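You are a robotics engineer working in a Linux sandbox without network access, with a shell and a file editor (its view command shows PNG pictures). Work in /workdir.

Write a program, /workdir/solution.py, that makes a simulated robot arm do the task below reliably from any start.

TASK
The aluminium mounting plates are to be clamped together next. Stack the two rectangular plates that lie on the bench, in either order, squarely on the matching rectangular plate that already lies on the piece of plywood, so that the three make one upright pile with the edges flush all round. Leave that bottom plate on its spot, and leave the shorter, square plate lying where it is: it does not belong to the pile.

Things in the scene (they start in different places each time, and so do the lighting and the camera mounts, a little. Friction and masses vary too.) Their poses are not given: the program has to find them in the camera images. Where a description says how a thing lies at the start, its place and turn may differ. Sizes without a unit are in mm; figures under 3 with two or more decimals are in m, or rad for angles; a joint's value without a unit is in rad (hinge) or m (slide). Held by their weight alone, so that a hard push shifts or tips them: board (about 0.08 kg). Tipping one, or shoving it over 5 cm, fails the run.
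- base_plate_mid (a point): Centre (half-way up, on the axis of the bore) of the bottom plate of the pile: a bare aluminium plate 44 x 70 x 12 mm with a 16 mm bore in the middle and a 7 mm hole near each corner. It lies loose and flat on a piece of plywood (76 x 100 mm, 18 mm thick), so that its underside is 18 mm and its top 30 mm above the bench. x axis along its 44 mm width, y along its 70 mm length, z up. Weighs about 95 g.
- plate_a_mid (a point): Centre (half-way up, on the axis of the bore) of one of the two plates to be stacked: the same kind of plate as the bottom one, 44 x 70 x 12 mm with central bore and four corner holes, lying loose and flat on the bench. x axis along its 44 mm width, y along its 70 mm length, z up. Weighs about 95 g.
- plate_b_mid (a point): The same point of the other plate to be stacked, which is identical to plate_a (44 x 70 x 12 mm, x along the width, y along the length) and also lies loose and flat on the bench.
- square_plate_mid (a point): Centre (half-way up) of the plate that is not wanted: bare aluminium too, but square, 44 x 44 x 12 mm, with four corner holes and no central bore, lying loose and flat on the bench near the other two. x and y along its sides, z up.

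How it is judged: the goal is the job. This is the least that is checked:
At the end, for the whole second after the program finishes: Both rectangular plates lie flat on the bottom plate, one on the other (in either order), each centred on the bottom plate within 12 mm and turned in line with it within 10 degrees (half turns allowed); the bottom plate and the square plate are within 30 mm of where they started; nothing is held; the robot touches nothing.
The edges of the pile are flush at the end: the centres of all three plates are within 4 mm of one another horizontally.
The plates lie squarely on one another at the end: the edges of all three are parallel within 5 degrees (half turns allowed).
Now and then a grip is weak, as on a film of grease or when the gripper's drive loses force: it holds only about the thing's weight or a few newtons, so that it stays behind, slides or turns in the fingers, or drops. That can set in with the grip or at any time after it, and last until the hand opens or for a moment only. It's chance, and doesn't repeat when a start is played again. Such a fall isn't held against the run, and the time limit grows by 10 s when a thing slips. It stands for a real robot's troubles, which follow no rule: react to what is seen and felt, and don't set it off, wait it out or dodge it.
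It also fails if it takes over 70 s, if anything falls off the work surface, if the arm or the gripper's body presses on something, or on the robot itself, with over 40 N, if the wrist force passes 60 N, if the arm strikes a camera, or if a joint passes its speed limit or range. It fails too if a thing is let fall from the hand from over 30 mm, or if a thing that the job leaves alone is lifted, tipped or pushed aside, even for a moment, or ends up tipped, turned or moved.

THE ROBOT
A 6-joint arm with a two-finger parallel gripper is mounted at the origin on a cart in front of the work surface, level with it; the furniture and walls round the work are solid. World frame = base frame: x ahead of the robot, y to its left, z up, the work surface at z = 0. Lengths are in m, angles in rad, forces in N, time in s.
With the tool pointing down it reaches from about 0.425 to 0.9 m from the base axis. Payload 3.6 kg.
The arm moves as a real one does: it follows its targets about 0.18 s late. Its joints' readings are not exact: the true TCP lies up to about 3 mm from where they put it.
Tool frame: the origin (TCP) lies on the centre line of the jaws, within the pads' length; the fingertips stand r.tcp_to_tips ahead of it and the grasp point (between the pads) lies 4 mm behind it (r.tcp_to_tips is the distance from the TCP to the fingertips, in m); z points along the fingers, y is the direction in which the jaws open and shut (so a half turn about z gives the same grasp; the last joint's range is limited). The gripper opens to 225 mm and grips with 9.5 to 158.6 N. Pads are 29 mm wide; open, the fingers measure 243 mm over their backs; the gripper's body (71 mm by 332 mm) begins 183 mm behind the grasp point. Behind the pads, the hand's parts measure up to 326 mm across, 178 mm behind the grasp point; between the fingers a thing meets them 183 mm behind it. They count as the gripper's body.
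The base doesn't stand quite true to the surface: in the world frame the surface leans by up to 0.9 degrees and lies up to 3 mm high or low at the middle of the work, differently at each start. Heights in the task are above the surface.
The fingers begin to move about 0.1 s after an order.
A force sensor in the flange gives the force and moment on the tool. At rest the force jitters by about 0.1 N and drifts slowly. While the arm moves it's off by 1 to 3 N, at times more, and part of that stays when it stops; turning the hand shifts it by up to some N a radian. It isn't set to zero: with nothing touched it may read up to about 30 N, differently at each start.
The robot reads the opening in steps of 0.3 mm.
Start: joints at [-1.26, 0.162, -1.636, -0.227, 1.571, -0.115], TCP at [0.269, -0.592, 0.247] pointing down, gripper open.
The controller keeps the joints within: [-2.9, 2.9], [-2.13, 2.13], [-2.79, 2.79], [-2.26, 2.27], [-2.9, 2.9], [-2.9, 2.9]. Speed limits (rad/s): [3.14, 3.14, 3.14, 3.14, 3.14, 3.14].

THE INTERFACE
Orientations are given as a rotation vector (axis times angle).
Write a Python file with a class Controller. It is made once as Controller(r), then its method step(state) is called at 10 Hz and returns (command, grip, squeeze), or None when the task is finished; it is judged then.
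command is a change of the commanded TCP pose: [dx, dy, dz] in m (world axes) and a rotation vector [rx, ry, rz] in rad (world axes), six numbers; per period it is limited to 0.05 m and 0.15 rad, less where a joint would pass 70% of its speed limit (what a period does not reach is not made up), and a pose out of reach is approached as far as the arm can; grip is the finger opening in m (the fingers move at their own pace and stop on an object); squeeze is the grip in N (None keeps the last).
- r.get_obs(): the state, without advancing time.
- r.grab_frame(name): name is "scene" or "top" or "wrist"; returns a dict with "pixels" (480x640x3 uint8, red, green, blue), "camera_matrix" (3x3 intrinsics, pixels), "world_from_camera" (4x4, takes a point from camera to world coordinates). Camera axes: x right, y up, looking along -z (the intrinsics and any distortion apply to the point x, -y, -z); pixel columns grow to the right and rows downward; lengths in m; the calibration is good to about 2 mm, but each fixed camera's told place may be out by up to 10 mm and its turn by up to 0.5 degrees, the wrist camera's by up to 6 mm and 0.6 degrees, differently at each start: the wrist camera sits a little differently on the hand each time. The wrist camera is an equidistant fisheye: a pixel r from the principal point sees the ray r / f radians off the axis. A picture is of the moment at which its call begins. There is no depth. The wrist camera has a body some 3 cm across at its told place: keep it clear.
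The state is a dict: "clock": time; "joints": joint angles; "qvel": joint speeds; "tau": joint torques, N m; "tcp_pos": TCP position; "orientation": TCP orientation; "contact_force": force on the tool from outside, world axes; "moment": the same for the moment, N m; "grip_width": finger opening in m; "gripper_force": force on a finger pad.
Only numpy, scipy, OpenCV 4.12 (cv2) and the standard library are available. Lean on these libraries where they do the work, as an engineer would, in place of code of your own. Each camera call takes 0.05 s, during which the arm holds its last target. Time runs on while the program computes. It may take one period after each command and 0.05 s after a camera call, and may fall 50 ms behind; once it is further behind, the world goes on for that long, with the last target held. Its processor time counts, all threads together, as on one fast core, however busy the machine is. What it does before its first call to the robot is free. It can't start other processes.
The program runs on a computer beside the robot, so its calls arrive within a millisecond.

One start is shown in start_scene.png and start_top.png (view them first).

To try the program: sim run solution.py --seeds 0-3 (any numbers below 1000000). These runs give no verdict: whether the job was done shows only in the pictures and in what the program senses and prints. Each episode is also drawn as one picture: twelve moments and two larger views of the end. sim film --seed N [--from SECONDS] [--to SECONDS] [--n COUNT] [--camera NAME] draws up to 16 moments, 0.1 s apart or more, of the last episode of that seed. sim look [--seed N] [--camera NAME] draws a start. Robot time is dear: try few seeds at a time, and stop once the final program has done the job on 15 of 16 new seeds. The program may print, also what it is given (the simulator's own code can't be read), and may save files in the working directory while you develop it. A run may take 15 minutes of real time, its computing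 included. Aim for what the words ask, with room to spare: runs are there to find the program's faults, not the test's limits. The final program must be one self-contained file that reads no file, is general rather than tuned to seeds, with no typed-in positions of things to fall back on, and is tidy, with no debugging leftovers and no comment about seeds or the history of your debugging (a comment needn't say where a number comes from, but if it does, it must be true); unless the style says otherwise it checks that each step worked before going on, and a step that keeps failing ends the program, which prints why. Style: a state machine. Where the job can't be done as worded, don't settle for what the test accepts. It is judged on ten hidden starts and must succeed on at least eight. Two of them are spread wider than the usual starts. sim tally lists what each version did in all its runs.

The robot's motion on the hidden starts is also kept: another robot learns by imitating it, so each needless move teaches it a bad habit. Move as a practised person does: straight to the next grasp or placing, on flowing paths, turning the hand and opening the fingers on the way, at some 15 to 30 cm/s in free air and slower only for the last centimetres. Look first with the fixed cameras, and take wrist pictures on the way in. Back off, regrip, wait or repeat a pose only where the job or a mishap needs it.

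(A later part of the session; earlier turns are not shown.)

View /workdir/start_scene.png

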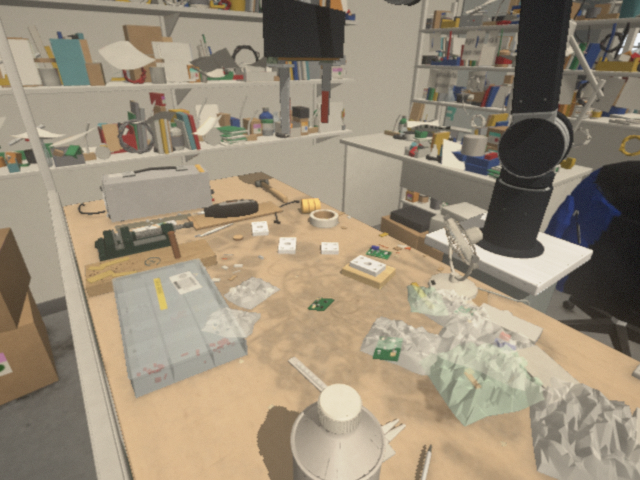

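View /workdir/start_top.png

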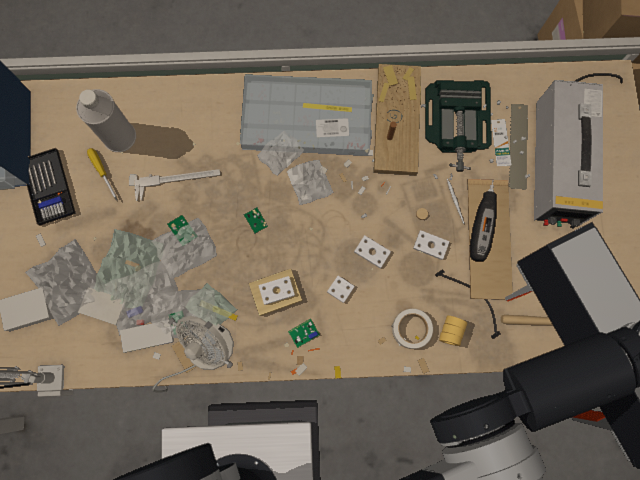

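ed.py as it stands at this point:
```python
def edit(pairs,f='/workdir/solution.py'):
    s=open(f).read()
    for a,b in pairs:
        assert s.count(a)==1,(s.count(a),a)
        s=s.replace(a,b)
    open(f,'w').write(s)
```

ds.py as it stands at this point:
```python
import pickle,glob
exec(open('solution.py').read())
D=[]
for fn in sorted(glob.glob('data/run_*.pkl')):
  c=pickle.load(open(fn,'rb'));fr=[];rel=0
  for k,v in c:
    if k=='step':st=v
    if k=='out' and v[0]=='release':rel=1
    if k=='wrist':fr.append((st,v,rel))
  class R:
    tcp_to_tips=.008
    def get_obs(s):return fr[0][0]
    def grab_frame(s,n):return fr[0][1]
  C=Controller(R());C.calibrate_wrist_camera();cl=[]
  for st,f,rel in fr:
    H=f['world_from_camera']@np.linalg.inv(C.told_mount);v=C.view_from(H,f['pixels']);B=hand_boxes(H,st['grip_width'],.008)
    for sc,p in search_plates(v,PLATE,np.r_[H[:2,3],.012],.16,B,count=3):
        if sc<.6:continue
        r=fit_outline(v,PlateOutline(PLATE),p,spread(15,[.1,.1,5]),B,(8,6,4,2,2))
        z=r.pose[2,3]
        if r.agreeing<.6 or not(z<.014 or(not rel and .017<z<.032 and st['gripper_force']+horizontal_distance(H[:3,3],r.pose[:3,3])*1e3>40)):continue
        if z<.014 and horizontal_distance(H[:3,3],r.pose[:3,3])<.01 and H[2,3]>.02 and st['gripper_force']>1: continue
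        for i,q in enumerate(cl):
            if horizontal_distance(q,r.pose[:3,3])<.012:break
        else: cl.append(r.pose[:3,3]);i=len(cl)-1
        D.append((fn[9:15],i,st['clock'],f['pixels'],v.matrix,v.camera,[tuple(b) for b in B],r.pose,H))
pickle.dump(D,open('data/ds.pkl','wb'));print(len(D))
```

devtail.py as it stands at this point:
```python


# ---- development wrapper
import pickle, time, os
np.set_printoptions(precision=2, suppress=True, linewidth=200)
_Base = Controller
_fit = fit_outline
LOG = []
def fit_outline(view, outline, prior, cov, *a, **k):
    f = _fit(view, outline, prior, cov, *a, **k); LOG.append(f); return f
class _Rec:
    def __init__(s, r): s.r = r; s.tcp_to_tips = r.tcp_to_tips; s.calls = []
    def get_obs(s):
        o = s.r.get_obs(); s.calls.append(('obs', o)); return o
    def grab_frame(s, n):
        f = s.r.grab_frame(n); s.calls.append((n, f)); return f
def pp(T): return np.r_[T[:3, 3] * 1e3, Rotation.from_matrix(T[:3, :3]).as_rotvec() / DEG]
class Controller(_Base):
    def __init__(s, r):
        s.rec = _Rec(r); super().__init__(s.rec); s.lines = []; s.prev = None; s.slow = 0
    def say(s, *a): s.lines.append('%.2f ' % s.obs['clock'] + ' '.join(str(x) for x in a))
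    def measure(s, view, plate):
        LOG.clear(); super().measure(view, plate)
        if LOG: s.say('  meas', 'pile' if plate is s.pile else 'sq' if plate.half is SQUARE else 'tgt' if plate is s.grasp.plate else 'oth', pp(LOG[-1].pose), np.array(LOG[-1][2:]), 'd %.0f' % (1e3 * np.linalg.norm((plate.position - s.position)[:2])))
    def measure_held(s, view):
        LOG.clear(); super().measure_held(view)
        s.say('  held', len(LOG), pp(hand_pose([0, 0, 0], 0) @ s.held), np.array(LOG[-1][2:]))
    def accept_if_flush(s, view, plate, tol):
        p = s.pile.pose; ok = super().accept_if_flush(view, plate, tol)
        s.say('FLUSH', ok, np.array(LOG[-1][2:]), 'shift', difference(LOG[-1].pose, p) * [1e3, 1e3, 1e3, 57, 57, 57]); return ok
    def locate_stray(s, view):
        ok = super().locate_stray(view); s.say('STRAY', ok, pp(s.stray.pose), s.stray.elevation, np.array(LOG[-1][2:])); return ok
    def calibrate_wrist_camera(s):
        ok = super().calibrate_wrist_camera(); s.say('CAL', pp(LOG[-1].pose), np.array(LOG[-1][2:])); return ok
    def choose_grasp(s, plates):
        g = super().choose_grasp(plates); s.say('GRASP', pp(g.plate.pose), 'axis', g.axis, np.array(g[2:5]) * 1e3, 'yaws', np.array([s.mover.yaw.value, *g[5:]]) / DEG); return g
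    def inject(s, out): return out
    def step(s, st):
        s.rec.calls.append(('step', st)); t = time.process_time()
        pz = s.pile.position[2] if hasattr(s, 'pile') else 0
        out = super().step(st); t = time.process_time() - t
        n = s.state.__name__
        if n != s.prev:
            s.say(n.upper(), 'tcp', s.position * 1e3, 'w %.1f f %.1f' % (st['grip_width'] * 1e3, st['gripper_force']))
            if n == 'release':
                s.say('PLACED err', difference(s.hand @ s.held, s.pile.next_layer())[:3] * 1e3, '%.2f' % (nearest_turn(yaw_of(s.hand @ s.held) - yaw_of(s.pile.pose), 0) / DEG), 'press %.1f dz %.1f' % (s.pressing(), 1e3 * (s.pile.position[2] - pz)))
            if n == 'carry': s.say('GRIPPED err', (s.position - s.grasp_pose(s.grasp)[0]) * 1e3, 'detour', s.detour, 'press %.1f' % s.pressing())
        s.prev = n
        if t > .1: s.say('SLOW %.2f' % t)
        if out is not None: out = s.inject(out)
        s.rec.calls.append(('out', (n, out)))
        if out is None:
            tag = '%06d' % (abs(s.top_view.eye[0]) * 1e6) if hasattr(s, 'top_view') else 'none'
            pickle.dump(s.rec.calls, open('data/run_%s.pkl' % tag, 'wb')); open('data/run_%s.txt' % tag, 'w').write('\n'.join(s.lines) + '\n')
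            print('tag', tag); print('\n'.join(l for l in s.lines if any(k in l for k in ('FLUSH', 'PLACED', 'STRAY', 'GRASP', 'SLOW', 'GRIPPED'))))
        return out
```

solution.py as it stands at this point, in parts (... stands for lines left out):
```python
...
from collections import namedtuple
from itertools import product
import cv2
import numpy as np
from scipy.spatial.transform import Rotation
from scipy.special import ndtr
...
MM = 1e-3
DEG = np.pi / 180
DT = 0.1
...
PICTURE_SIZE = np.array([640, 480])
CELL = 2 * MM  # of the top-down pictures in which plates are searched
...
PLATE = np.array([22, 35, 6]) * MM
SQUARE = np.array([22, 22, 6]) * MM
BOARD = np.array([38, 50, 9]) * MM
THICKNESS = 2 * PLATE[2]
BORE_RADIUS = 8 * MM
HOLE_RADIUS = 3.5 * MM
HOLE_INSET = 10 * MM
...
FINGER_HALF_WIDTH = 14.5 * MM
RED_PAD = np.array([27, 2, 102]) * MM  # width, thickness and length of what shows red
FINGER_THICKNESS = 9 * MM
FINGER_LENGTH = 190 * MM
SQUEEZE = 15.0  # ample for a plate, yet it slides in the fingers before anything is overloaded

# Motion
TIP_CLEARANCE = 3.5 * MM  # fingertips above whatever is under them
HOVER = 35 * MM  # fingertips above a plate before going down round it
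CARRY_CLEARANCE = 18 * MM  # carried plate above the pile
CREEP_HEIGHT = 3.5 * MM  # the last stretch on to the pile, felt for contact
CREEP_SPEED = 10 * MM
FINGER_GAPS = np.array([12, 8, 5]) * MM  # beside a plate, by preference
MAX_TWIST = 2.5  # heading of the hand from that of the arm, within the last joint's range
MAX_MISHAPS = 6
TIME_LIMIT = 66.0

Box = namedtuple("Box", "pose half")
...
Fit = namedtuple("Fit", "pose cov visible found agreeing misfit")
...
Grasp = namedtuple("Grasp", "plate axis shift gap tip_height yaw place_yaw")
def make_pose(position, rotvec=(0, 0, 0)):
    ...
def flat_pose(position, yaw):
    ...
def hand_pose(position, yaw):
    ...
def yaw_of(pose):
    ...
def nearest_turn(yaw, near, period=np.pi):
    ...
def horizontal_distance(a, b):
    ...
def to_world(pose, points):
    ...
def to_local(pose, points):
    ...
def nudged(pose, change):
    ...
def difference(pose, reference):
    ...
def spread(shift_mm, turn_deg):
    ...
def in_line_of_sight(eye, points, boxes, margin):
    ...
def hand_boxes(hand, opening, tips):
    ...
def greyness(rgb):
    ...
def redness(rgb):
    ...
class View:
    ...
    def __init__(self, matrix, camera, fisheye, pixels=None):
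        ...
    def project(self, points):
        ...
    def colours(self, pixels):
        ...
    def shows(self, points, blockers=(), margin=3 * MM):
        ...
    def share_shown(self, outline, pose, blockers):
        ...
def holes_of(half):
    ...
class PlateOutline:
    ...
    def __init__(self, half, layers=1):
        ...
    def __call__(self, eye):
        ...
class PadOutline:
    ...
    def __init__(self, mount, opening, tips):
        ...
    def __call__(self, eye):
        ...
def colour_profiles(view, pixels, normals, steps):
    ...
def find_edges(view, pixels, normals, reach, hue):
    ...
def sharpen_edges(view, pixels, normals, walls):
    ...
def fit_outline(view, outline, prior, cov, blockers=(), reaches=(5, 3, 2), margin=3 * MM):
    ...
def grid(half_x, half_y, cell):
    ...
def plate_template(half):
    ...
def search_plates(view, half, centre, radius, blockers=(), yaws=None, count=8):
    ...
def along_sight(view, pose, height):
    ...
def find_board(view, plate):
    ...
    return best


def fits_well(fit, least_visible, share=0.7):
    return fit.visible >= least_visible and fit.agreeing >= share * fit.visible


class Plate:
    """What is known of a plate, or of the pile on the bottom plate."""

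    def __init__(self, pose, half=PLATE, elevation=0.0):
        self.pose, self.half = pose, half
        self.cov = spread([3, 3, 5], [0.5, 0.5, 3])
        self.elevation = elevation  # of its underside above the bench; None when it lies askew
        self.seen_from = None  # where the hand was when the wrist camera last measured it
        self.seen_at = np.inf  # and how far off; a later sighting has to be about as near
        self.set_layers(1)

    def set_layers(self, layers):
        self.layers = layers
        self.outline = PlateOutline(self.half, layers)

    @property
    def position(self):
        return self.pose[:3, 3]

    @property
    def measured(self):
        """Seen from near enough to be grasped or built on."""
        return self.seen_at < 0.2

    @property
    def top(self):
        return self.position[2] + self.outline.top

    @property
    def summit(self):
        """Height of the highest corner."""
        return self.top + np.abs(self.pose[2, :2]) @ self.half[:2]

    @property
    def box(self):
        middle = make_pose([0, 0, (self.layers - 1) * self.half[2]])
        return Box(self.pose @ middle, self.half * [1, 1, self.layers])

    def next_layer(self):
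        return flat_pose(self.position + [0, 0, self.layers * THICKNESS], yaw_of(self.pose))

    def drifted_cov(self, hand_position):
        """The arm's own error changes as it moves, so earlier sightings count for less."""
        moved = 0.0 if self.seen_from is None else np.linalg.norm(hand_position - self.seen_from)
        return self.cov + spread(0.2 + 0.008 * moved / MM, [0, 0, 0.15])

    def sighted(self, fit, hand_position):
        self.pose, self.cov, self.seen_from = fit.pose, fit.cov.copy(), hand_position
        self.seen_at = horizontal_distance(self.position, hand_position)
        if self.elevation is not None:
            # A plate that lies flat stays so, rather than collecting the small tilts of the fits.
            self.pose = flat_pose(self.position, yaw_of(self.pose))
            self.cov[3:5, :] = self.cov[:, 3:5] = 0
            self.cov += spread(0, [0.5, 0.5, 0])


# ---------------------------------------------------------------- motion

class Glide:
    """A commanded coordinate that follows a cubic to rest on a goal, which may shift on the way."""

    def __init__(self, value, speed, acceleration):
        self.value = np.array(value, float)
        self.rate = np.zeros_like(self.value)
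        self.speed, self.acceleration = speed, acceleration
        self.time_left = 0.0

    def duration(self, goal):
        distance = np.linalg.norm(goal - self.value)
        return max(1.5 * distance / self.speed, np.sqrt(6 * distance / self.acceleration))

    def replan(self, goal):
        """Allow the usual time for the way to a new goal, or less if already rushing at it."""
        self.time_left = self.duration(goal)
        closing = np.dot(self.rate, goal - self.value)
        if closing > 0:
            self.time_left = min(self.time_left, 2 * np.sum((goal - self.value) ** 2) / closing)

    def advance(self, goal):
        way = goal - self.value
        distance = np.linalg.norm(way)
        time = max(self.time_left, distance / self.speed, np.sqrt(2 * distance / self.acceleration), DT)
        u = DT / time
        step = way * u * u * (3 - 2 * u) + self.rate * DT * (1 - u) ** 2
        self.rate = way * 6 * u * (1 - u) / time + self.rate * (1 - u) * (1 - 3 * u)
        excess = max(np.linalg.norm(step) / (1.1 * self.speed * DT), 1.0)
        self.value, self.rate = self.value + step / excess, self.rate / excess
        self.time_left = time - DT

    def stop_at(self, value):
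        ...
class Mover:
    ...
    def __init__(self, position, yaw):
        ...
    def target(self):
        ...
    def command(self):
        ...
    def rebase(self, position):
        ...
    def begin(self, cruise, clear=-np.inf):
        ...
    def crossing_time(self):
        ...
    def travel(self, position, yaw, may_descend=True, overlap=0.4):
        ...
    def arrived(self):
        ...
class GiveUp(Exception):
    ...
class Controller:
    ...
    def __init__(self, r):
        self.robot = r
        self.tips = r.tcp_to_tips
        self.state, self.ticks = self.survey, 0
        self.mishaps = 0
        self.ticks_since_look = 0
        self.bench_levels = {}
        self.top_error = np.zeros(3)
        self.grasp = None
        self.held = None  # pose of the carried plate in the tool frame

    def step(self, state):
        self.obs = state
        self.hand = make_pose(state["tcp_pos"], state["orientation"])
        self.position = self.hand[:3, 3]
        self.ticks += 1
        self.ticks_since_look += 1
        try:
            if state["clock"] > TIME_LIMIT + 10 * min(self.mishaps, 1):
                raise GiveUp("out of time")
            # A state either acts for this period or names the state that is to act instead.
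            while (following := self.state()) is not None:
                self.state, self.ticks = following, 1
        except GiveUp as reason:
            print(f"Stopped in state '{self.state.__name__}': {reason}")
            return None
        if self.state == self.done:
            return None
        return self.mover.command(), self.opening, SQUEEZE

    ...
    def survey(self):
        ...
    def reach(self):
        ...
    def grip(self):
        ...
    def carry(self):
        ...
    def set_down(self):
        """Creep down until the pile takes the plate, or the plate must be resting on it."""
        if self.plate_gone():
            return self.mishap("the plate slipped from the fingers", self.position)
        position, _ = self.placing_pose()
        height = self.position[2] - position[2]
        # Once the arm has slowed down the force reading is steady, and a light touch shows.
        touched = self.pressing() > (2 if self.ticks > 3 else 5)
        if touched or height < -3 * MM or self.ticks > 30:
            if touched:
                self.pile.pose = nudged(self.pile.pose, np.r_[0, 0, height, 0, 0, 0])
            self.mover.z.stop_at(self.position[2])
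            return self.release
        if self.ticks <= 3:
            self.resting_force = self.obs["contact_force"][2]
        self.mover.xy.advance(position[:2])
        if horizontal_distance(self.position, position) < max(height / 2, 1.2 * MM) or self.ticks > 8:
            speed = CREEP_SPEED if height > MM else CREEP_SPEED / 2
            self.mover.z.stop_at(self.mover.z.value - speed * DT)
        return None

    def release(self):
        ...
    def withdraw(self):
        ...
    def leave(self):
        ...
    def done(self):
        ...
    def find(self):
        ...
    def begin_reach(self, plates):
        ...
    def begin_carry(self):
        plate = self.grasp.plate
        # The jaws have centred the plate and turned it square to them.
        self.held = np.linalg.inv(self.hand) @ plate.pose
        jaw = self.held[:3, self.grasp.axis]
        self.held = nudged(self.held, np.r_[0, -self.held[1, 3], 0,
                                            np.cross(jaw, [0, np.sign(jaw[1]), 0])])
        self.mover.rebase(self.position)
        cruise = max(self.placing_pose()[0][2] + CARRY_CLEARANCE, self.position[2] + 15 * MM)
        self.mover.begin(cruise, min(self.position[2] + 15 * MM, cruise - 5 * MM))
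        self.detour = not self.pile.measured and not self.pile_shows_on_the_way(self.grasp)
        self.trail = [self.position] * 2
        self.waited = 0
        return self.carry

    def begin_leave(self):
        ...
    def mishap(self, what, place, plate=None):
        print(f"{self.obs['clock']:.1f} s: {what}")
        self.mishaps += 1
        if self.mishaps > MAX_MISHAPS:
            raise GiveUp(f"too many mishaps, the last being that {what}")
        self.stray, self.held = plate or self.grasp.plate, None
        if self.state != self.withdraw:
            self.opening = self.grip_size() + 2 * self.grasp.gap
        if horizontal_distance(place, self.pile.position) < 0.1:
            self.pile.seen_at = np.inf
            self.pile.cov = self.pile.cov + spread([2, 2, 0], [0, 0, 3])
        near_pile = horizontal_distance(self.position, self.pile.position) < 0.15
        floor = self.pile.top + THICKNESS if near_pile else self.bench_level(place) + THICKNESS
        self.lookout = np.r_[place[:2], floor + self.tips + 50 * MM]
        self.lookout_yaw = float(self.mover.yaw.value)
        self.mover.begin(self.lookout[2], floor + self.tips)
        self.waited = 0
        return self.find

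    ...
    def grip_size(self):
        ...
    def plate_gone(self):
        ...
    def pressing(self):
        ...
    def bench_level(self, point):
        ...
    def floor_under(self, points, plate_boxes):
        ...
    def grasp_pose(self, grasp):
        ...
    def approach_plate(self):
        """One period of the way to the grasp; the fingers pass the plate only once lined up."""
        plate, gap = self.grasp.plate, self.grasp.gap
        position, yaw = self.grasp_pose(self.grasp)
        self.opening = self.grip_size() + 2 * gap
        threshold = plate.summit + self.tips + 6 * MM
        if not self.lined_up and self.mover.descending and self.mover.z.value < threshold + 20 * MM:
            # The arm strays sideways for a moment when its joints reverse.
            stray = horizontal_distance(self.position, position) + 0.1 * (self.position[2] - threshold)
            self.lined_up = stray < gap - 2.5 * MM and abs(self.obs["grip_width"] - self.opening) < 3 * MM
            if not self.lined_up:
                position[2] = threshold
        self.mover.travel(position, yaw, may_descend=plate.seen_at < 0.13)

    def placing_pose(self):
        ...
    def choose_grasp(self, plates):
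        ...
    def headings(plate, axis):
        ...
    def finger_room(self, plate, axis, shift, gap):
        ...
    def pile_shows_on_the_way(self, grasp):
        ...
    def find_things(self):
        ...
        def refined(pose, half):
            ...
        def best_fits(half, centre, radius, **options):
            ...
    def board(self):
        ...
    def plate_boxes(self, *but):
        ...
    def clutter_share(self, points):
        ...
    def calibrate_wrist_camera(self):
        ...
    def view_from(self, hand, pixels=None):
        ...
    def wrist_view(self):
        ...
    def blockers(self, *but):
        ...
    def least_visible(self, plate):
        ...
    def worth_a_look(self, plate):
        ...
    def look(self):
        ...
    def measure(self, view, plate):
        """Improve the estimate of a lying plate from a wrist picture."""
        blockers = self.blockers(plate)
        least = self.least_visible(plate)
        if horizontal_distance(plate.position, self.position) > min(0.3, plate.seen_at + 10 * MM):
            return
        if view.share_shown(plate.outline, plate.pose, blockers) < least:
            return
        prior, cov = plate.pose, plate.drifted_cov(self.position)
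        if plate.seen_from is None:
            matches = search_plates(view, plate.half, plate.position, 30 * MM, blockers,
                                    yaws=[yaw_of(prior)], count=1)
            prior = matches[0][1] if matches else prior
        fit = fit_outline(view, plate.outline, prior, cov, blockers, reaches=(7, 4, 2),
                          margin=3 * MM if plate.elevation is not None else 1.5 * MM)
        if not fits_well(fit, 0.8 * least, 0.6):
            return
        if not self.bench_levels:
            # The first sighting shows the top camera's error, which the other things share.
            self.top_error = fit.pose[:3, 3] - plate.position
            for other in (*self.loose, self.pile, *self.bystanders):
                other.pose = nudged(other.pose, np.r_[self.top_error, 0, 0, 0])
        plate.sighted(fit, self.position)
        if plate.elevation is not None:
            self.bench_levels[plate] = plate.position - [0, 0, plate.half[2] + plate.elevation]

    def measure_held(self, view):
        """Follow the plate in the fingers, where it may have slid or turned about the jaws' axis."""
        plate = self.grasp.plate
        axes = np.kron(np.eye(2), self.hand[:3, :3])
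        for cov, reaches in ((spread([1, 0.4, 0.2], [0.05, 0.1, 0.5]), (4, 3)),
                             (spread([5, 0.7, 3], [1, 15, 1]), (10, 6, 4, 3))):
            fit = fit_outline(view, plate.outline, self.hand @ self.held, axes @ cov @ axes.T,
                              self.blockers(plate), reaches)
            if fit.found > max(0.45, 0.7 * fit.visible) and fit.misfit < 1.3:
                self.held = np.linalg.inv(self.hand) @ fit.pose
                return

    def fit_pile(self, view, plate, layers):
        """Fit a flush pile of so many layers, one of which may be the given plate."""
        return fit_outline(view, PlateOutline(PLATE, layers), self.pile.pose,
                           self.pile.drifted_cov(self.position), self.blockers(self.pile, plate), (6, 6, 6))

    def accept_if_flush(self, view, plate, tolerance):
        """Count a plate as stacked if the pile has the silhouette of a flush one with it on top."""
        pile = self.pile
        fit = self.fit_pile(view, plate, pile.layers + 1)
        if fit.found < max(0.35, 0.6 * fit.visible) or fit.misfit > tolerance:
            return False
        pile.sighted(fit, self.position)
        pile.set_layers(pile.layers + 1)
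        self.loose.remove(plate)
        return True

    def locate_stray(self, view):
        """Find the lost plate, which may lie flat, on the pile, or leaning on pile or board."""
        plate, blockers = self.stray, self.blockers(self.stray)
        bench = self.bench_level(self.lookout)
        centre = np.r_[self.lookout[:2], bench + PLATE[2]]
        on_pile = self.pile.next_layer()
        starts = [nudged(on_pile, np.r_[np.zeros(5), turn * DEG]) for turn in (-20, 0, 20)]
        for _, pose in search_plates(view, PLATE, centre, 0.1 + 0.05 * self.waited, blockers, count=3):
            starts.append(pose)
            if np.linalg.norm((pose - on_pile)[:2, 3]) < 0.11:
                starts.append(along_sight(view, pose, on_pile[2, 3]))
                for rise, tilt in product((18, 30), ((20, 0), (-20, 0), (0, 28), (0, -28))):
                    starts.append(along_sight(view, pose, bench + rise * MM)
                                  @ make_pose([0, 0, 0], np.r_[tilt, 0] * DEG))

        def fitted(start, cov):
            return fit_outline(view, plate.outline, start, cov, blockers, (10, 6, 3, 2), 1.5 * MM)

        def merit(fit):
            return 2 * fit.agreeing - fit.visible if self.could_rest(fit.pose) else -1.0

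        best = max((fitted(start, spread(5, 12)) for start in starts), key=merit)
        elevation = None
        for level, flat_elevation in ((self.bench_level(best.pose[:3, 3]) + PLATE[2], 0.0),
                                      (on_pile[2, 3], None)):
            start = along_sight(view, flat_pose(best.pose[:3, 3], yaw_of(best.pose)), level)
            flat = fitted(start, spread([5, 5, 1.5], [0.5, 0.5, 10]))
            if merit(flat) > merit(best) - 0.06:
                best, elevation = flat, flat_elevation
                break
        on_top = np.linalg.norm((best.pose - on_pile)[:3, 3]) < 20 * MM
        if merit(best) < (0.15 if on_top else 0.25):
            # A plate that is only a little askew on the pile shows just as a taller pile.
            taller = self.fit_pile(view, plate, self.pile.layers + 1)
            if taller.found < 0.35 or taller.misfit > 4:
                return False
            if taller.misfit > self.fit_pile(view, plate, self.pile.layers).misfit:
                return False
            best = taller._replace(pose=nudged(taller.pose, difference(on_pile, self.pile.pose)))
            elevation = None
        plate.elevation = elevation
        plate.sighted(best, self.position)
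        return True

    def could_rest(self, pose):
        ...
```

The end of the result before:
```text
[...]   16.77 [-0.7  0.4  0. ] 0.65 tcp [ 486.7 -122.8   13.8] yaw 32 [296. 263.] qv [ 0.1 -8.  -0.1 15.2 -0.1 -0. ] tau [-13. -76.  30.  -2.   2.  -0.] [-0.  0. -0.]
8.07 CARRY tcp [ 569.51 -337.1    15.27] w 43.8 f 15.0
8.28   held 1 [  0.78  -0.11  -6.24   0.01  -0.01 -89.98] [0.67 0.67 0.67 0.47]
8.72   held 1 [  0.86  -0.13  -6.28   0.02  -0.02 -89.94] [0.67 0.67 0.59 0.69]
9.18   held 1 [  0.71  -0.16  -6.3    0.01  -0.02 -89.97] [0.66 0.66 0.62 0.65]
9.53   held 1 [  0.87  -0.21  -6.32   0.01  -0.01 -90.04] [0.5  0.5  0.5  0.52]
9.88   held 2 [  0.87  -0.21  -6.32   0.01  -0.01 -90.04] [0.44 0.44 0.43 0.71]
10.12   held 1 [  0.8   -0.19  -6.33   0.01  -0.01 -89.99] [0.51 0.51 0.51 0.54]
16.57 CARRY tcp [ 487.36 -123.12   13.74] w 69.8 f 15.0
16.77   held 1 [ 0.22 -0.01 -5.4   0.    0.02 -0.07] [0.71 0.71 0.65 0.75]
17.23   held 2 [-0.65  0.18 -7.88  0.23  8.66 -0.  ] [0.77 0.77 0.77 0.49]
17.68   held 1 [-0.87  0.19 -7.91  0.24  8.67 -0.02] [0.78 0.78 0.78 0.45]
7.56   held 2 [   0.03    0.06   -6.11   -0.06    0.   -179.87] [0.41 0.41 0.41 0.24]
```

```bash
cd /workdir; cat > obs.py <<'E'
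import pickle,glob,sys
exec(open('solution.py').read())
OUT={}
for fn in sorted(glob.glob('data/run_*.pkl')+glob.glob('old/run_*.pkl')):
  c=pickle.load(open(fn,'rb'));fr=[];phase=0;prev=None
  for k,v in c:
    if k=='step':st=v
    if k=='wrist':fr.append((st,v,phase))
    if k=='out':
        if v[0]!=prev and v[0] in('grip','release'):phase+=1
        prev=v[0]
  class R:
    tcp_to_tips=.008
    def get_obs(s):return fr[0][0]
    def grab_frame(s,n):return fr[0][1]
  C=Controller(R());C.calibrate_wrist_camera();cl=[];O=[]
  for st,f,ph in fr:
    H=f['world_from_camera']@np.linalg.inv(C.told_mount);v=C.view_from(H,f['pixels']);B=hand_boxes(H,st['grip_width'],.008)
    for half in (PLATE,SQUARE):
     for sc,p in search_plates(v,half,np.r_[H[:2,3],.012],.3,B,count=3):
        if sc<.7:continue
        r=fit_outline(v,PlateOutline(half),p,spread(15,[.1,.1,5]),B,(8,6,4,2,2));z=r.pose[2,3]
        if r.agreeing<.8 or not(z<.015 or(ph<2 and .016<z<.032)):continue
        if horizontal_distance(H[:3,3],r.pose[:3,3])<.02 and st['gripper_force']>1: continue
        for i,q in enumerate(cl):
            if horizontal_distance(q,r.pose[:3,3])<.015:break
        else: cl.append(r.pose[:3,3]);i=len(cl)-1
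        O.append((i,st,H,to_local(H,r.pose[:3,3])))
  OUT[fn]=(C.mount,cl,O);print(fn,len(O),len(cl))
pickle.dump(OUT,open('data/obs.pkl','wb'))
E
python3 obs.py >/dev/null
cat > ba.py <<'E'
import pickle,numpy as np
from scipy.optimize import least_squares
from scipy.spatial.transform import Rotation as R
np.set_printoptions(precision=2,suppress=True,linewidth=200)
A=pickle.load(open('data/obs.pkl','rb'))
def twists(q,H):
    c,s=np.cos(q[0]),np.sin(q[0]);er=np.array([c,s,0]);et=np.array([-s,c,0]);z=np.array([0,0,1.])
    p2=z*.28;p3=p2+.4294*(np.sin(q[1])*er+np.cos(q[1])*z);b=q[1]-q[2];p4=p3+.3445*(np.sin(b)*er+np.cos(b)*z)
    return [(z,0*z),(et,p2),(-et,p3),(et,p4),(er,H[:3,3]+z*.38),(-z,H[:3,3])]
names=['q2','q3','q4','q5','q6','lat','mx','my','mz','f']
def run(use,verbose=False):
  tot=[]
  for fn,(mount,cl,O) in A.items():
    idx=np.array([o[0] for o in O]);P=np.array([o[2][:3,:3]@o[3]+o[2][:3,3] for o in O]);E=np.array([(o[2]@mount)[:3,3] for o in O])
    J=[]
    for (i,st,H,pl),p,e in zip(O,P,E):
        T=[np.cross(a,p-o) for a,o in twists(st['joints'],H)];cam=(H@mount)[:3,:3];pc=cam.T@(p-e)
        J.append([*[t*np.pi/180 for t in T[1:]],-sum(t*v for t,v in zip(T,st['qvel']))*.01,*[np.cross(H[:3,k],p-H[:3,3])*np.pi/180 for k in (0,1)],H[:3,2]*1e-3,cam@(pc*[.01,.01,0])])
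    J=np.array(J);u=[names.index(n) for n in use];ray=(P-E)/np.linalg.norm(P-E,axis=1)[:,None]
    def res(x):
        d=(P+np.einsum('nkj,k->nj',J[:,u],x[:len(u)])-x[len(u):].reshape(-1,3)[idx])*1e3;al=(d*ray).sum(1)[:,None]
        return np.r_[(d-.85*al*ray).ravel(),x[:len(u)]*.2]
    s=least_squares(res,np.r_[np.zeros(len(u)),np.ravel(cl)],loss='soft_l1',f_scale=.4);r=s.fun[:3*len(O)];tot.append(np.mean(abs(r)))
    if verbose:print('  ',fn,len(O),'%.2f'%tot[-1],s.x[:len(u)])
  print(use,'%.3f'%np.mean(tot))
run([]);run(['q6'],1);run(['q6','lat'],1);run(['q6','q5']);run(['q6','q2']);run(['q6','f']);run(names[:5],1);run(names,1)
E
python3 ba.py
```

```text
Traceback (most recent call last):
  File "/workdir/obs.py", line 22, in <module>
    r=fit_outline(v,PlateOutline(half),p,spread(15,[.1,.1,5]),B,(8,6,4,2,2));z=r.pose[2,3]
  File "<string>", line 315, in fit_outline
  File "<string>", line 271, in sharpen_edges
TypeError: unsupported operand type(s) for *: 'dict' and 'float'
Traceback (most recent call last):
  File "/workdir/ba.py", line 5, in <module>
    A=pickle.load(open('data/obs.pkl','rb'))
                  ~~~~^^^^^^^^^^^^^^^^^^^^^
FileNotFoundError: [Errno 2] No such file or directory: 'data/obs.pkl'
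```

```bash
cd /workdir; sed -i 's/OUT/ALL/g' obs.py; python3 obs.py >/dev/null; python3 ba.py
```

```text
[] 0.562
   data/run_242947.pkl 20 0.57 [0.73]
   data/run_251119.pkl 14 0.13 [0.68]
   data/run_269972.pkl 13 0.14 [0.57]
   data/run_278850.pkl 47 0.23 [0.55]
   data/run_288043.pkl 22 0.33 [0.68]
   old/run_252365.pkl 18 0.29 [0.64]
   old/run_257625.pkl 40 0.29 [0.55]
   old/run_259469.pkl 36 0.48 [0.62]
   old/run_278819.pkl 26 0.35 [0.54]
   old/run_288043.pkl 33 0.47 [0.56]
   old/run_289893.pkl 28 0.32 [0.46]
['q6'] 0.327
   data/run_242947.pkl 20 0.28 [0.61 0.99]
   data/run_251119.pkl 14 0.13 [ 0.68 -0.02]
   data/run_269972.pkl 13 0.14 [0.57 0.01]
   data/run_278850.pkl 47 0.23 [0.54 0.01]
   data/run_288043.pkl 22 0.33 [0.64 0.11]
   old/run_252365.pkl 18 0.28 [ 0.68 -0.1 ]
   old/run_257625.pkl 40 0.29 [0.55 0.08]
   old/run_259469.pkl 36 0.41 [0.58 0.36]
   old/run_278819.pkl 26 0.34 [ 0.55 -0.03]
   old/run_288043.pkl 33 0.47 [ 0.57 -0.13]
   old/run_289893.pkl 28 0.32 [ 0.46 -0.04]
['q6', 'lat'] 0.294
['q6', 'q5'] 0.318
['q6', 'q2'] 0.284
['q6', 'f'] 0.228
   data/run_242947.pkl 20 0.51 [ 1.04  0.24 -0.7   0.22  0.57]
   data/run_251119.pkl 14 0.09 [ 0.17 -0.17  0.16 -0.05  0.67]
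   data/run_269972.pkl 13 0.10 [ 0.23 -0.59 -0.79  0.09  0.25]
   data/run_278850.pkl 47 0.21 [-0.1  -0.28 -0.1  -0.05  0.52]
   data/run_288043.pkl 22 0.14 [ 0.89 -1.7  -1.77 -0.21  0.02]
   old/run_252365.pkl 18 0.15 [ 1.05 -1.68 -1.98 -0.27  0.03]
   old/run_257625.pkl 40 0.18 [ 0.23 -0.82 -0.56 -0.19  0.26]
   old/run_259469.pkl 36 0.46 [ 0.46 -0.17 -0.23 -0.18  0.58]
   old/run_278819.pkl 26 0.20 [ 0.74 -1.79 -1.6  -0.45 -0.21]
   old/run_288043.pkl 33 0.24 [ 0.9  -1.36 -1.52 -0.22  0.08]
   old/run_289893.pkl 28 0.29 [ 0.35 -0.03  0.3  -0.07  0.2 ]
['q2', 'q3', 'q4', 'q5', 'q6'] 0.234
   data/run_242947.pkl 20 0.21 [-0.33 -0.35 -0.1   0.21  0.31  1.02 -0.26  0.27  0.04  0.48]
   data/run_251119.pkl 14 0.06 [ 0.04  0.05  0.03  0.07  0.63  0.   -0.17  0.17  0.    0.82]
   data/run_269972.pkl 13 0.07 [-0.42  0.51  0.28  0.01  0.7  -0.19  0.2   0.31 -0.01  0.65]
   data/run_278850.pkl 47 0.13 [-0.61 -0.09 -0.    0.12  0.52 -0.01 -0.32 -0.12 -0.11  1.14]
   data/run_288043.pkl 22 0.08 [-0.44 -0.05  0.09 -0.11  0.67 -0.01 -0.16  0.1  -0.    1.41]
   old/run_252365.pkl 18 0.09 [-0.86 -0.77 -0.6  -0.01  0.39  0.06 -0.14 -0.11 -0.01  1.39]
   old/run_257625.pkl 40 0.13 [-0.92 -0.16  0.17  0.01  0.59 -0.02 -0.31  0.09  0.09  1.4 ]
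   old/run_259469.pkl 36 0.28 [ 0.06  0.03 -0.14  0.07  0.54  0.4  -0.17 -0.24 -0.06  1.43]
   old/run_278819.pkl 26 0.12 [-0.68 -0.53 -0.36 -0.04  0.3  -0.   -0.38 -0.19 -0.04  1.68]
   old/run_288043.pkl 33 0.22 [-0.02 -0.79 -0.73 -0.32  0.49  0.06  0.1   0.14 -0.08  0.5 ]
   old/run_289893.pkl 28 0.26 [-0.55 -0.37  0.26 -0.02  0.16 -0.1  -0.02 -0.    0.    0.36]
['q2', 'q3', 'q4', 'q5', 'q6', 'lat', 'mx', 'my', 'mz', 'f'] 0.150
```

```bash
cd /workdir; python3 - <<'E'
from ed import edit
s=open('solution.py').read()
a=s.index('class Plate:');b=s.index('# ---------------------------------------------------------------- motion')
s=s[:a]+'''class Plate:
    """What is known of a plate, or of the pile on the bottom plate."""

    def __init__(self, pose, half=PLATE, elevation=0.0):
        self.pose, self.half = pose, half
        self.elevation = elevation  # of its underside above the bench; None after a bad landing
        self.set_layers(1)
        self.forget_sightings()

    def set_layers(self, layers):
        self.layers = layers
        self.outline = PlateOutline(self.half, layers)

    def forget_sightings(self):
        self.sightings = []
        self.seen_at = np.inf  # how far the hand was from it at the last sighting

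    @property
    def measured(self):
        """Seen by the wrist camera from near enough to be built on."""
        return self.seen_at < 0.2

    @property
    def position(self):
        return self.pose[:3, 3]

    @property
    def top(self):
        return self.position[2] + self.outline.top

    @property
    def summit(self):
        """Height of the highest corner."""
        return self.top + np.abs(self.pose[2, :2]) @ self.half[:2]

    @property
    def box(self):
        middle = make_pose([0, 0, (self.layers - 1) * self.half[2]])
        return Box(self.pose @ middle, self.half * [1, 1, self.layers])

    def next_layer(self):
        return flat_pose(self.position + [0, 0, self.layers * THICKNESS], yaw_of(self.pose))


class Locator:
    """Places the plates by least squares over their wrist sightings.

    Solved for along with them are three errors common to all sightings: a turn and a stretch of
    the picture about the hand, and the delay of a picture taken on the move.
    """

    ERROR_SIZES = np.array([1 * DEG, 0.01, 0.008])

    def __init__(self):
        self.tracks = []  # lists of sightings, each of a plate while it lay on one spot

    def add(self, plate, fit, hand_position, hand_velocity, turn_rate):
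        offset = (fit.pose[:3, 3] - hand_position) * [1, 1, 0]
        swing = np.cross([0, 0, 1], offset)
        effects = np.c_[swing, offset, -hand_velocity - turn_rate * swing] * self.ERROR_SIZES
        # The arm's own error changes from place to place, so far sightings count for less.
        cov = fit.cov[:3, :3] + np.eye(3) * (0.2 * MM + 0.005 * np.linalg.norm(offset)) ** 2
        whiten = np.linalg.inv(np.linalg.cholesky(cov))
        if not plate.sightings:
            self.tracks.append(plate.sightings)
        plate.sightings.append((whiten, whiten @ effects, whiten @ fit.pose[:3, 3]))
        plate.seen_at = np.linalg.norm(offset)
        plate.pose = fit.pose.copy() if plate.elevation is None else flat_pose([0, 0, 0], yaw_of(fit.pose))

    def place(self, plates):
        unknowns = 3 + 3 * len(self.tracks)
        rows, values = [np.eye(3, unknowns)], [np.zeros(3)]
        for number, track in enumerate(self.tracks, 1):
            for whiten, effects, position in track:
                rows.append(whiten @ np.eye(3, unknowns, 3 * number) - effects @ np.eye(3, unknowns))
                values.append(position)
        solution = np.linalg.lstsq(np.vstack(rows), np.concatenate(values), rcond=None)[0]
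        for (track, position), plate in product(zip(self.tracks, solution.reshape(-1, 3)[1:]), plates):
            if plate.sightings is track:
                plate.pose[:3, 3] = position
        self.errors = solution[:3] * self.ERROR_SIZES


'''+s[b:]
open('solution.py','w').write(s)
edit([
("        self.bench_levels = {}\n","        self.locator = Locator()\n        self.bench_levels = {}\n"),
('''        self.hand = make_pose(state["tcp_pos"], state["orientation"])
''','''        self.hand = make_pose(state["tcp_pos"], state["orientation"])
        self.motion = self.motion[-2:] + [(state["clock"], self.hand)]
'''),
("        self.grasp = None\n","        self.motion = []  # the last few times and poses of the hand\n        self.grasp = None\n"),
('''        prior, cov = plate.pose, plate.drifted_cov(self.position)
        if plate.seen_from is None:
''','''        prior = plate.pose
        if not plate.sightings and plate.elevation is not None:
'''),
('''        fit = fit_outline(view, plate.outline, prior, cov, blockers, reaches=(7, 4, 2),
                          margin=3 * MM if plate.elevation is not None else 1.5 * MM)
''','''        tilt = 2 if plate.summit > plate.top + 2 * MM else 0.5
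        cov = spread([4, 4, 4], [tilt, tilt, 1 if plate.sightings else 3])
        fit = fit_outline(view, plate.outline, prior, cov, blockers, reaches=(7, 4, 2),
                          margin=3 * MM if plate.elevation is not None else 1.5 * MM)
'''),
('''        plate.sighted(fit, self.position)
        if plate.elevation is not None:
            self.bench_levels[plate] = plate.position - [0, 0, plate.half[2] + plate.elevation]
''','''        self.record(plate, fit)

    def record(self, plate, fit):
        """Add a sighting, and bring the places of the plates and the bench level up to date."""
        (then, earlier), (now, later) = self.motion[-2:]
        rate = difference(later, earlier) / (now - then)
        self.locator.add(plate, fit, self.position, rate[:3], rate[5])
        plates = (*self.loose, self.pile, *self.bystanders)
        self.locator.place(plates)
        for seen in plates:
            if seen.sightings and seen.elevation is not None:
                self.bench_levels[seen] = seen.position - [0, 0, seen.half[2] + seen.elevation]
'''),
("self.motion = self.motion[-2:] +","self.motion = self.motion[-1:] +"),
("# the last few times and poses","# the last two times and poses"),
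("self.pile.drifted_cov(self.position), self.blockers","spread([3, 3, 1 if self.pile.measured else 3], [0.5, 0.5, 3]),\n                           self.blockers"),
("        pile.sighted(fit, self.position)\n        pile.set_layers(pile.layers + 1)\n","        pile.forget_sightings()\n        pile.set_layers(pile.layers + 1)\n        self.record(pile, fit)\n"),
("        plate.sighted(best, self.position)\n","        self.record(plate, best)\n"),
('''            self.pile.seen_at = np.inf
            self.pile.cov = self.pile.cov + spread([2, 2, 0], [0, 0, 3])
''','''            self.pile.forget_sightings()
'''),
('''        self.stray, self.held = plate or self.grasp.plate, None
''','''        self.stray, self.held = plate or self.grasp.plate, None
        self.stray.forget_sightings()
'''),
('''        self.mover.rebase(self.position)
''','''        plate.forget_sightings()
        self.mover.rebase(self.position)
'''),
('''        for cov, reaches in ((spread([1, 0.4, 0.2], [0.05, 0.1, 0.5]), (4, 3)),
                             (spread([5, 0.7, 3], [1, 15, 1]), (10, 6, 4, 3))):
''','''        for cov, reaches in ((spread([1, 0.4, 0.2], [0.05, 0.1, 0.5]), (4, 3)),
                             (spread([5, 0.7, 3], [1, 15, 1]), (10, 6, 4, 3))):
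'''),
('''            if fit.found > max(0.45, 0.7 * fit.visible) and fit.misfit < 1.3:
                self.held = np.linalg.inv(self.hand) @ fit.pose
                return
''','''            if fit.visible < 0.4:
                return
            if fit.found > 0.7 * fit.visible and fit.misfit < 1.3:
                self.held = np.linalg.inv(self.hand) @ fit.pose
                return
'''),
("CREEP_SPEED = 10 * MM","CREEP_SPEED = 6 * MM"),
('''        if touched or height < -3 * MM or self.ticks > 30:
''','''        if touched or self.position[2] - self.tips < self.pile.top + MM or self.ticks > 30:
'''),
('''            speed = CREEP_SPEED if height > MM else CREEP_SPEED / 2
            self.mover.z.stop_at(self.mover.z.value - speed * DT)
''','''            self.mover.z.stop_at(self.mover.z.value - CREEP_SPEED * DT)
'''),
("self.mover.travel(position, yaw, may_descend=plate.seen_at < 0.13)","self.mover.travel(position, yaw, may_descend=plate.seen_at < 0.13)"),
])
edit([("'d %.0f' % (1e3","'->', plate.position * 1e3, getattr(s.locator, 'errors', np.zeros(3)) * [57, 100, 1000], 'd %.0f' % (1e3")],'devtail.py')
E
cat > t11.py <<'E'
# replay the recorded sightings through the Locator: how far is the estimate made at d>50mm from the final one?
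import pickle
exec(open('solution.py').read())
np.set_printoptions(precision=2,suppress=True,linewidth=200)
A=pickle.load(open('data/obs.pkl','rb'))
for fn,(mount,cl,O) in A.items():
    S=[v for k,v in pickle.load(open(fn,'rb')) if k=='step'];T=[s['clock'] for s in S]
    L=Locator();P={};hist={}
    for i,st,H,pl in O:
        k=T.index(st['clock'])
        if k==0:continue
        rate=difference(H,make_pose(S[k-1]['tcp_pos'],S[k-1]['orientation']))/(T[k]-T[k-1])
        p=to_world(H,pl);ray=p-(H@mount)[:3,3];ray/=np.linalg.norm(ray);d=horizontal_distance(p,H[:3,3])
        pt=P.setdefault(i,Plate(flat_pose(p,0)))
        if d>pt.seen_at+.01:continue
        cov=np.eye(6)*(.15*MM)**2;cov[:3,:3]+=np.outer(ray,ray)*(2*MM)**2
        L.add(pt,Fit(flat_pose(p,0),cov,1,1,1,0),H[:3,3],rate[:3],rate[5]);L.place(list(P.values()))
        hist.setdefault(i,[]).append((d,p,pt.position.copy()))
    print(fn,L.errors*[57,100,1000])
    for i,h in hist.items():
        if h[-1][0]<.075 and len(h)>2:print('    ',*['d%.0f raw%s est%s'%(d*1e3,(p-h[-1][2])[:2]*1e3,(e-h[-1][2])[:2]*1e3) for d,p,e in h if .04<d<.2])
E
python3 t11.py
```

```text
data/run_242947.pkl [-0.61  0.5   8.85]
     d141 raw[-0.68  3.71] est[-0.35  1.49] d76 raw[0.48 2.08] est[0.39 0.39]
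     d199 raw[-1.87  3.09] est[-0.36 -0.28] d141 raw[-0.54  2.04] est[1.47 0.09] d101 raw[-0.46  1.27] est[0.95 0.05] d82 raw[-1.27  0.19] est[ 0.61 -0.05]
     d192 raw[-7.24  1.83] est[-2.46  2.27] d124 raw[-3.14  0.32] est[-0.92  0.68] d67 raw[-1.3   0.61] est[0. 0.]
data/run_251119.pkl [-0.61  0.7   0.06]
     d63 raw[-0.89  0.82] est[-0.89  0.82] d71 raw[0.48 0.88] est[-0.53 -0.27] d67 raw[1.03 0.44] est[-0.2   0.15]
data/run_269972.pkl [-0.54  0.31 -0.27]
     d138 raw[-1.7   0.84] est[-1.52  0.08] d75 raw[-0.87  0.18] est[-0.81 -0.47]
     d190 raw[-1.23 -1.29] est[ 0.44 -0.53]
     d124 raw[-1.23 -0.34] est[0.21 0.67] d64 raw[-0.83 -0.54] est[0. 0.]
data/run_278850.pkl [-0.63  0.74  0.52]
     d120 raw[-1.54  1.15] est[-1.54  1.15] d91 raw[-0.29  1.62] est[-0.55  0.67] d75 raw[1.24 0.59] est[-0.05  0.35]
     d147 raw[-1.8   0.11] est[-0.56 -0.34] d88 raw[-1.31  0.25] est[-0.35  0.16] d41 raw[-0.75  0.28] est[-0.11  0.28]
data/run_288043.pkl [-0.63  1.24 -0.54]
     d184 raw[-3.41 -0.12] est[-3.28 -0.61] d129 raw[-2.33 -0.22] est[-1.51 -0.79] d94 raw[-1.72 -0.23] est[-0.53 -0.31] d64 raw[-1.14 -0.03] est[-0.21 -0.26]
     d125 raw[-2.14 -0.6 ] est[-2.14 -0.6 ] d70 raw[-1.08 -0.32] est[-0.92 -0.58]
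     d141 raw[-0.77 -2.29] est[ 0.06 -0.07]
     d115 raw[-0.63 -1.89] est[-0.02  0.17] d60 raw[-0.4  -0.96] est[0. 0.]
old/run_252365.pkl [-0.5   1.33 -0.22]
     d155 raw[-3.2  -0.67] est[-2.89 -1.2 ] d104 raw[-1.91 -0.07] est[-1.16 -0.66] d61 raw[-1.33 -0.  ] est[-0.36 -0.12]
     d138 raw[-0.87 -1.84] est[ 0.82 -0.39]
     d127 raw[-0.51 -1.94] est[0.14 0.25] d69 raw[-0.64 -1.18] est[0. 0.]
old/run_257625.pkl [-0.58  0.94  0.01]
     d132 raw[-1.84  0.68] est[-1.84  0.68] d76 raw[-0.59  0.89] est[-0.78 -0.04]
     d145 raw[-2.29 -0.61] est[-1.12 -1.33] d84 raw[-1.59 -0.2 ] est[-0.52 -0.4 ]
old/run_259469.pkl [-0.54  1.52  2.84]
     d144 raw[-3.88 -1.96] est[-3.75 -3.51] d92 raw[-2.24 -0.11] est[-1.19 -1.02] d46 raw[-1.85  0.22] est[-0.08  0.17]
     d191 raw[-3.59 -0.31] est[0.43 0.51] d177 raw[-3.33 -0.49] est[0.58 0.35] d170 raw[-2.85 -0.26] est[0.91 0.13] d129 raw[-2.09  2.25] est[0.91 0.9 ] d124 raw[0.56 1.18] est[-0.09  0.44] d67 raw[0.29 0.47] est[0.01 0.16]
old/run_278819.pkl [-0.32  1.72 -0.85]
     d161 raw[-3.52 -1.46] est[-3.45 -2.24] d68 raw[-1.67 -0.66] est[-0.91 -0.96]
     d183 raw[-0.47 -3.86] est[ 1.32 -1.45] d177 raw[-0.41 -3.71] est[ 1.56 -1.42] d173 raw[-0.34 -3.7 ] est[ 1.6  -1.39] d136 raw[-0.23 -2.81] est[ 0.91 -0.94] d55 raw[-0.25 -1.03] est[ 0.48 -0.31]
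     d136 raw[-0.22 -2.57] est[0.05 0.06] d55 raw[-0.25 -1.1 ] est[0. 0.]
old/run_288043.pkl [0.85 0.67 5.63]
     d183 raw[-0.51 -1.55] est[-0.35 -2.02] d129 raw[ 0.64 -1.53] est[ 1.45 -2.19] d93 raw[ 1.25 -1.54] est[ 2.46 -1.65] d63 raw[ 1.85 -1.37] est[ 2.79 -1.59]
     d125 raw[-2.16 -0.47] est[-2.16 -0.47] d70 raw[-1.11 -0.33] est[-0.96 -0.61]
old/run_289893.pkl [0.32 0.75 0.64]
     d166 raw[-1.16 -2.21] est[-1.05 -2.96] d57 raw[ 0.72 -2.05] est[ 0.63 -3.23]
```

```bash
cd /workdir; python3 - <<'E'
from ed import edit
edit([("if not plate.sightings and plate.elevation is not None:","if plate not in self.bench_levels and not plate.sightings:")])
E
cat solution.py devtail.py > dev.py; mkdir -p old2; mv data/run_* old2/; sim run dev.py --seeds 11,28,43,47 | grep -v 'SLOW\|GRIPPED\|drawn'; grep -h 'pile\|held 2' data/run_242947.txt
```

```text
seed 11: ran (15.06 s, 0.31 s of it while the program computed)
  peaks (forces smoothed over 0.04 s; joint_speed as a share of its limit): {'wrist_N': 10.27, 'joint_speed': 0.49}
  printed:
    Both plates lie flush on the bottom plate.
    tag 242947
    0.00 GRASP [ 536.52 -408.27    6.      0.      0.     84.95] axis 0 [ 0.  12.  -2.5] yaws [-65.6   -5.05  73.82]
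    6.46 PLACED err [ 0.31 -0.07  0.02] 0.05 press 6.6 dz 0.4
    6.66 GRASP [ 541.12 -321.46    2.01    0.      0.     58.64] axis 1 [ 0.   12.   -2.47] yaws [ 75.2   58.64 -14.9 ]
    7.16 FLUSH True [1.   1.   0.96 0.61] shift [ 0.73 -1.05 -0.35 -0.29  0.2   0.07]
    12.71 PLACED err [0.31 0.06 0.  ] 0.01 press 7.7 dz -0.2
    13.41 FLUSH True [1.   1.   0.95 0.69] shift [-0.28 -0.13 -0.38  0.11  0.74 -0.23]
seed 28: ran (15.03 s, 0.28 s of it while the program computed)
  peaks (forces smoothed over 0.04 s; joint_speed as a share of its limit): {'wrist_N': 8.85, 'joint_speed': 0.51}
  printed:
    Both plates lie flush on the bottom plate.
    tag 233910
    0.00 GRASP [ 401.27 -292.53    6.02    0.02   -0.01  148.28] axis 1 [ 0.  12.  -2.5] yaws [-65.6  -31.72 -26.49]
    6.68 PLACED err [0.53 0.19 0.02] -0.00 press 7.8 dz 0.5
    6.88 GRASP [ 571.44 -194.85    8.88    0.      0.     28.26] axis 0 [ 0.  12.  -2.5] yaws [ -26.6   -61.74 -116.44]
    7.38 FLUSH True [1.   0.88 0.81 0.26] shift [ 0.58  0.34  0.12  0.16  0.28 -0.12]
    12.68 PLACED err [0.2  0.12 0.02] 0.01 press 4.5 dz 0.4
    13.38 FLUSH True [1.   1.   0.98 0.87] shift [ 0.05  0.51 -0.79  0.91  0.54  0.35]
seed 43: ran (13.34 s, 0.29 s of it while the program computed)
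  peaks (forces smoothed over 0.04 s; joint_speed as a share of its limit): {'wrist_N': 8.63, 'joint_speed': 0.23}
  printed:
    Both plates lie flush on the bottom plate.
    tag 272501
    0.00 GRASP [ 440.2  -409.46    6.02   -0.01    0.02  171.63] axis 1 [ 0.   12.   -2.51] yaws [-65.6   -8.37   9.43]
    5.69 PLACED err [ 0.4  -0.22  0.02] -0.00 press 6.9 dz 1.2
    5.89 GRASP [ 497.7  -321.5     7.05    0.      0.    150.37] axis 1 [ 0.   12.   -2.47] yaws [  9.78 -29.63   9.7 ]
    6.39 FLUSH True [1.   1.   0.98 0.43] shift [ 0.32 -0.8  -0.04  0.07  0.23 -0.23]
    10.99 PLACED err [0.   0.14 0.03] -0.00 press 3.1 dz 0.2
    11.69 FLUSH True [1.   1.   0.97 0.47] shift [-0.9   0.01  0.11 -0.01  0.25 -0.16]
seed 47: ran (16.36 s, 0.31 s of it while the program computed)
  peaks (forces smoothed over 0.04 s; joint_speed as a share of its limit): {'wrist_N': 7.95, 'joint_speed': 0.26}
  printed:
    Both plates lie flush on the bottom plate.
    tag 266139
    0.00 GRASP [ 501.75 -179.08    6.02   -0.01   -0.01  102.83] axis 1 [ 0.   12.   -2.51] yaws [-65.6  -77.17  11.41]
    6.86 PLACED err [ 0.6  -0.41  0.02] -0.01 press 7.1 dz 2.2
    7.06 GRASP [ 618.85 -317.58    4.81    0.      0.    145.15] axis 1 [ 6.   12.   -2.47] yaws [ 12.69 -34.85  12.67]
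    7.56 FLUSH True [1.   0.98 0.97 0.36] shift [ 0.53 -0.74 -0.55 -0.09  0.3  -0.35]
    14.01 PLACED err [0.23 0.11 4.41] -0.00 press 3.9 dz -2.0
    14.61 FLUSH True [1.   0.97 0.95 0.45] shift [-0.76  0.02  0.29 -0.01  0.55  0.01]
4 run
4.36   meas pile [422.92 -66.34  22.72   0.02   0.17 165.09] [1.   0.94 0.79 1.7 ] -> [428.76 -64.79  22.66] [-0.62  0.77 10.45] d 276
4.71   meas pile [421.45 -61.05  18.3   -0.     0.04 165.39] [1.   0.99 0.97 0.48] -> [426.84 -61.76  19.9 ] [-0.63  0.93 10.41] d 186
4.96   meas pile [423.87 -60.88  19.02  -0.08  -0.14 165.2 ] [1.   1.   0.95 0.53] -> [426.8  -61.49  19.48] [-0.63  0.94 10.43] d 121
5.21   meas pile [425.5  -60.48  18.65   0.13   0.11 165.1 ] [0.9  0.9  0.89 0.46] -> [427.12 -61.52  19.26] [-0.66  0.91 10.56] d 65
```

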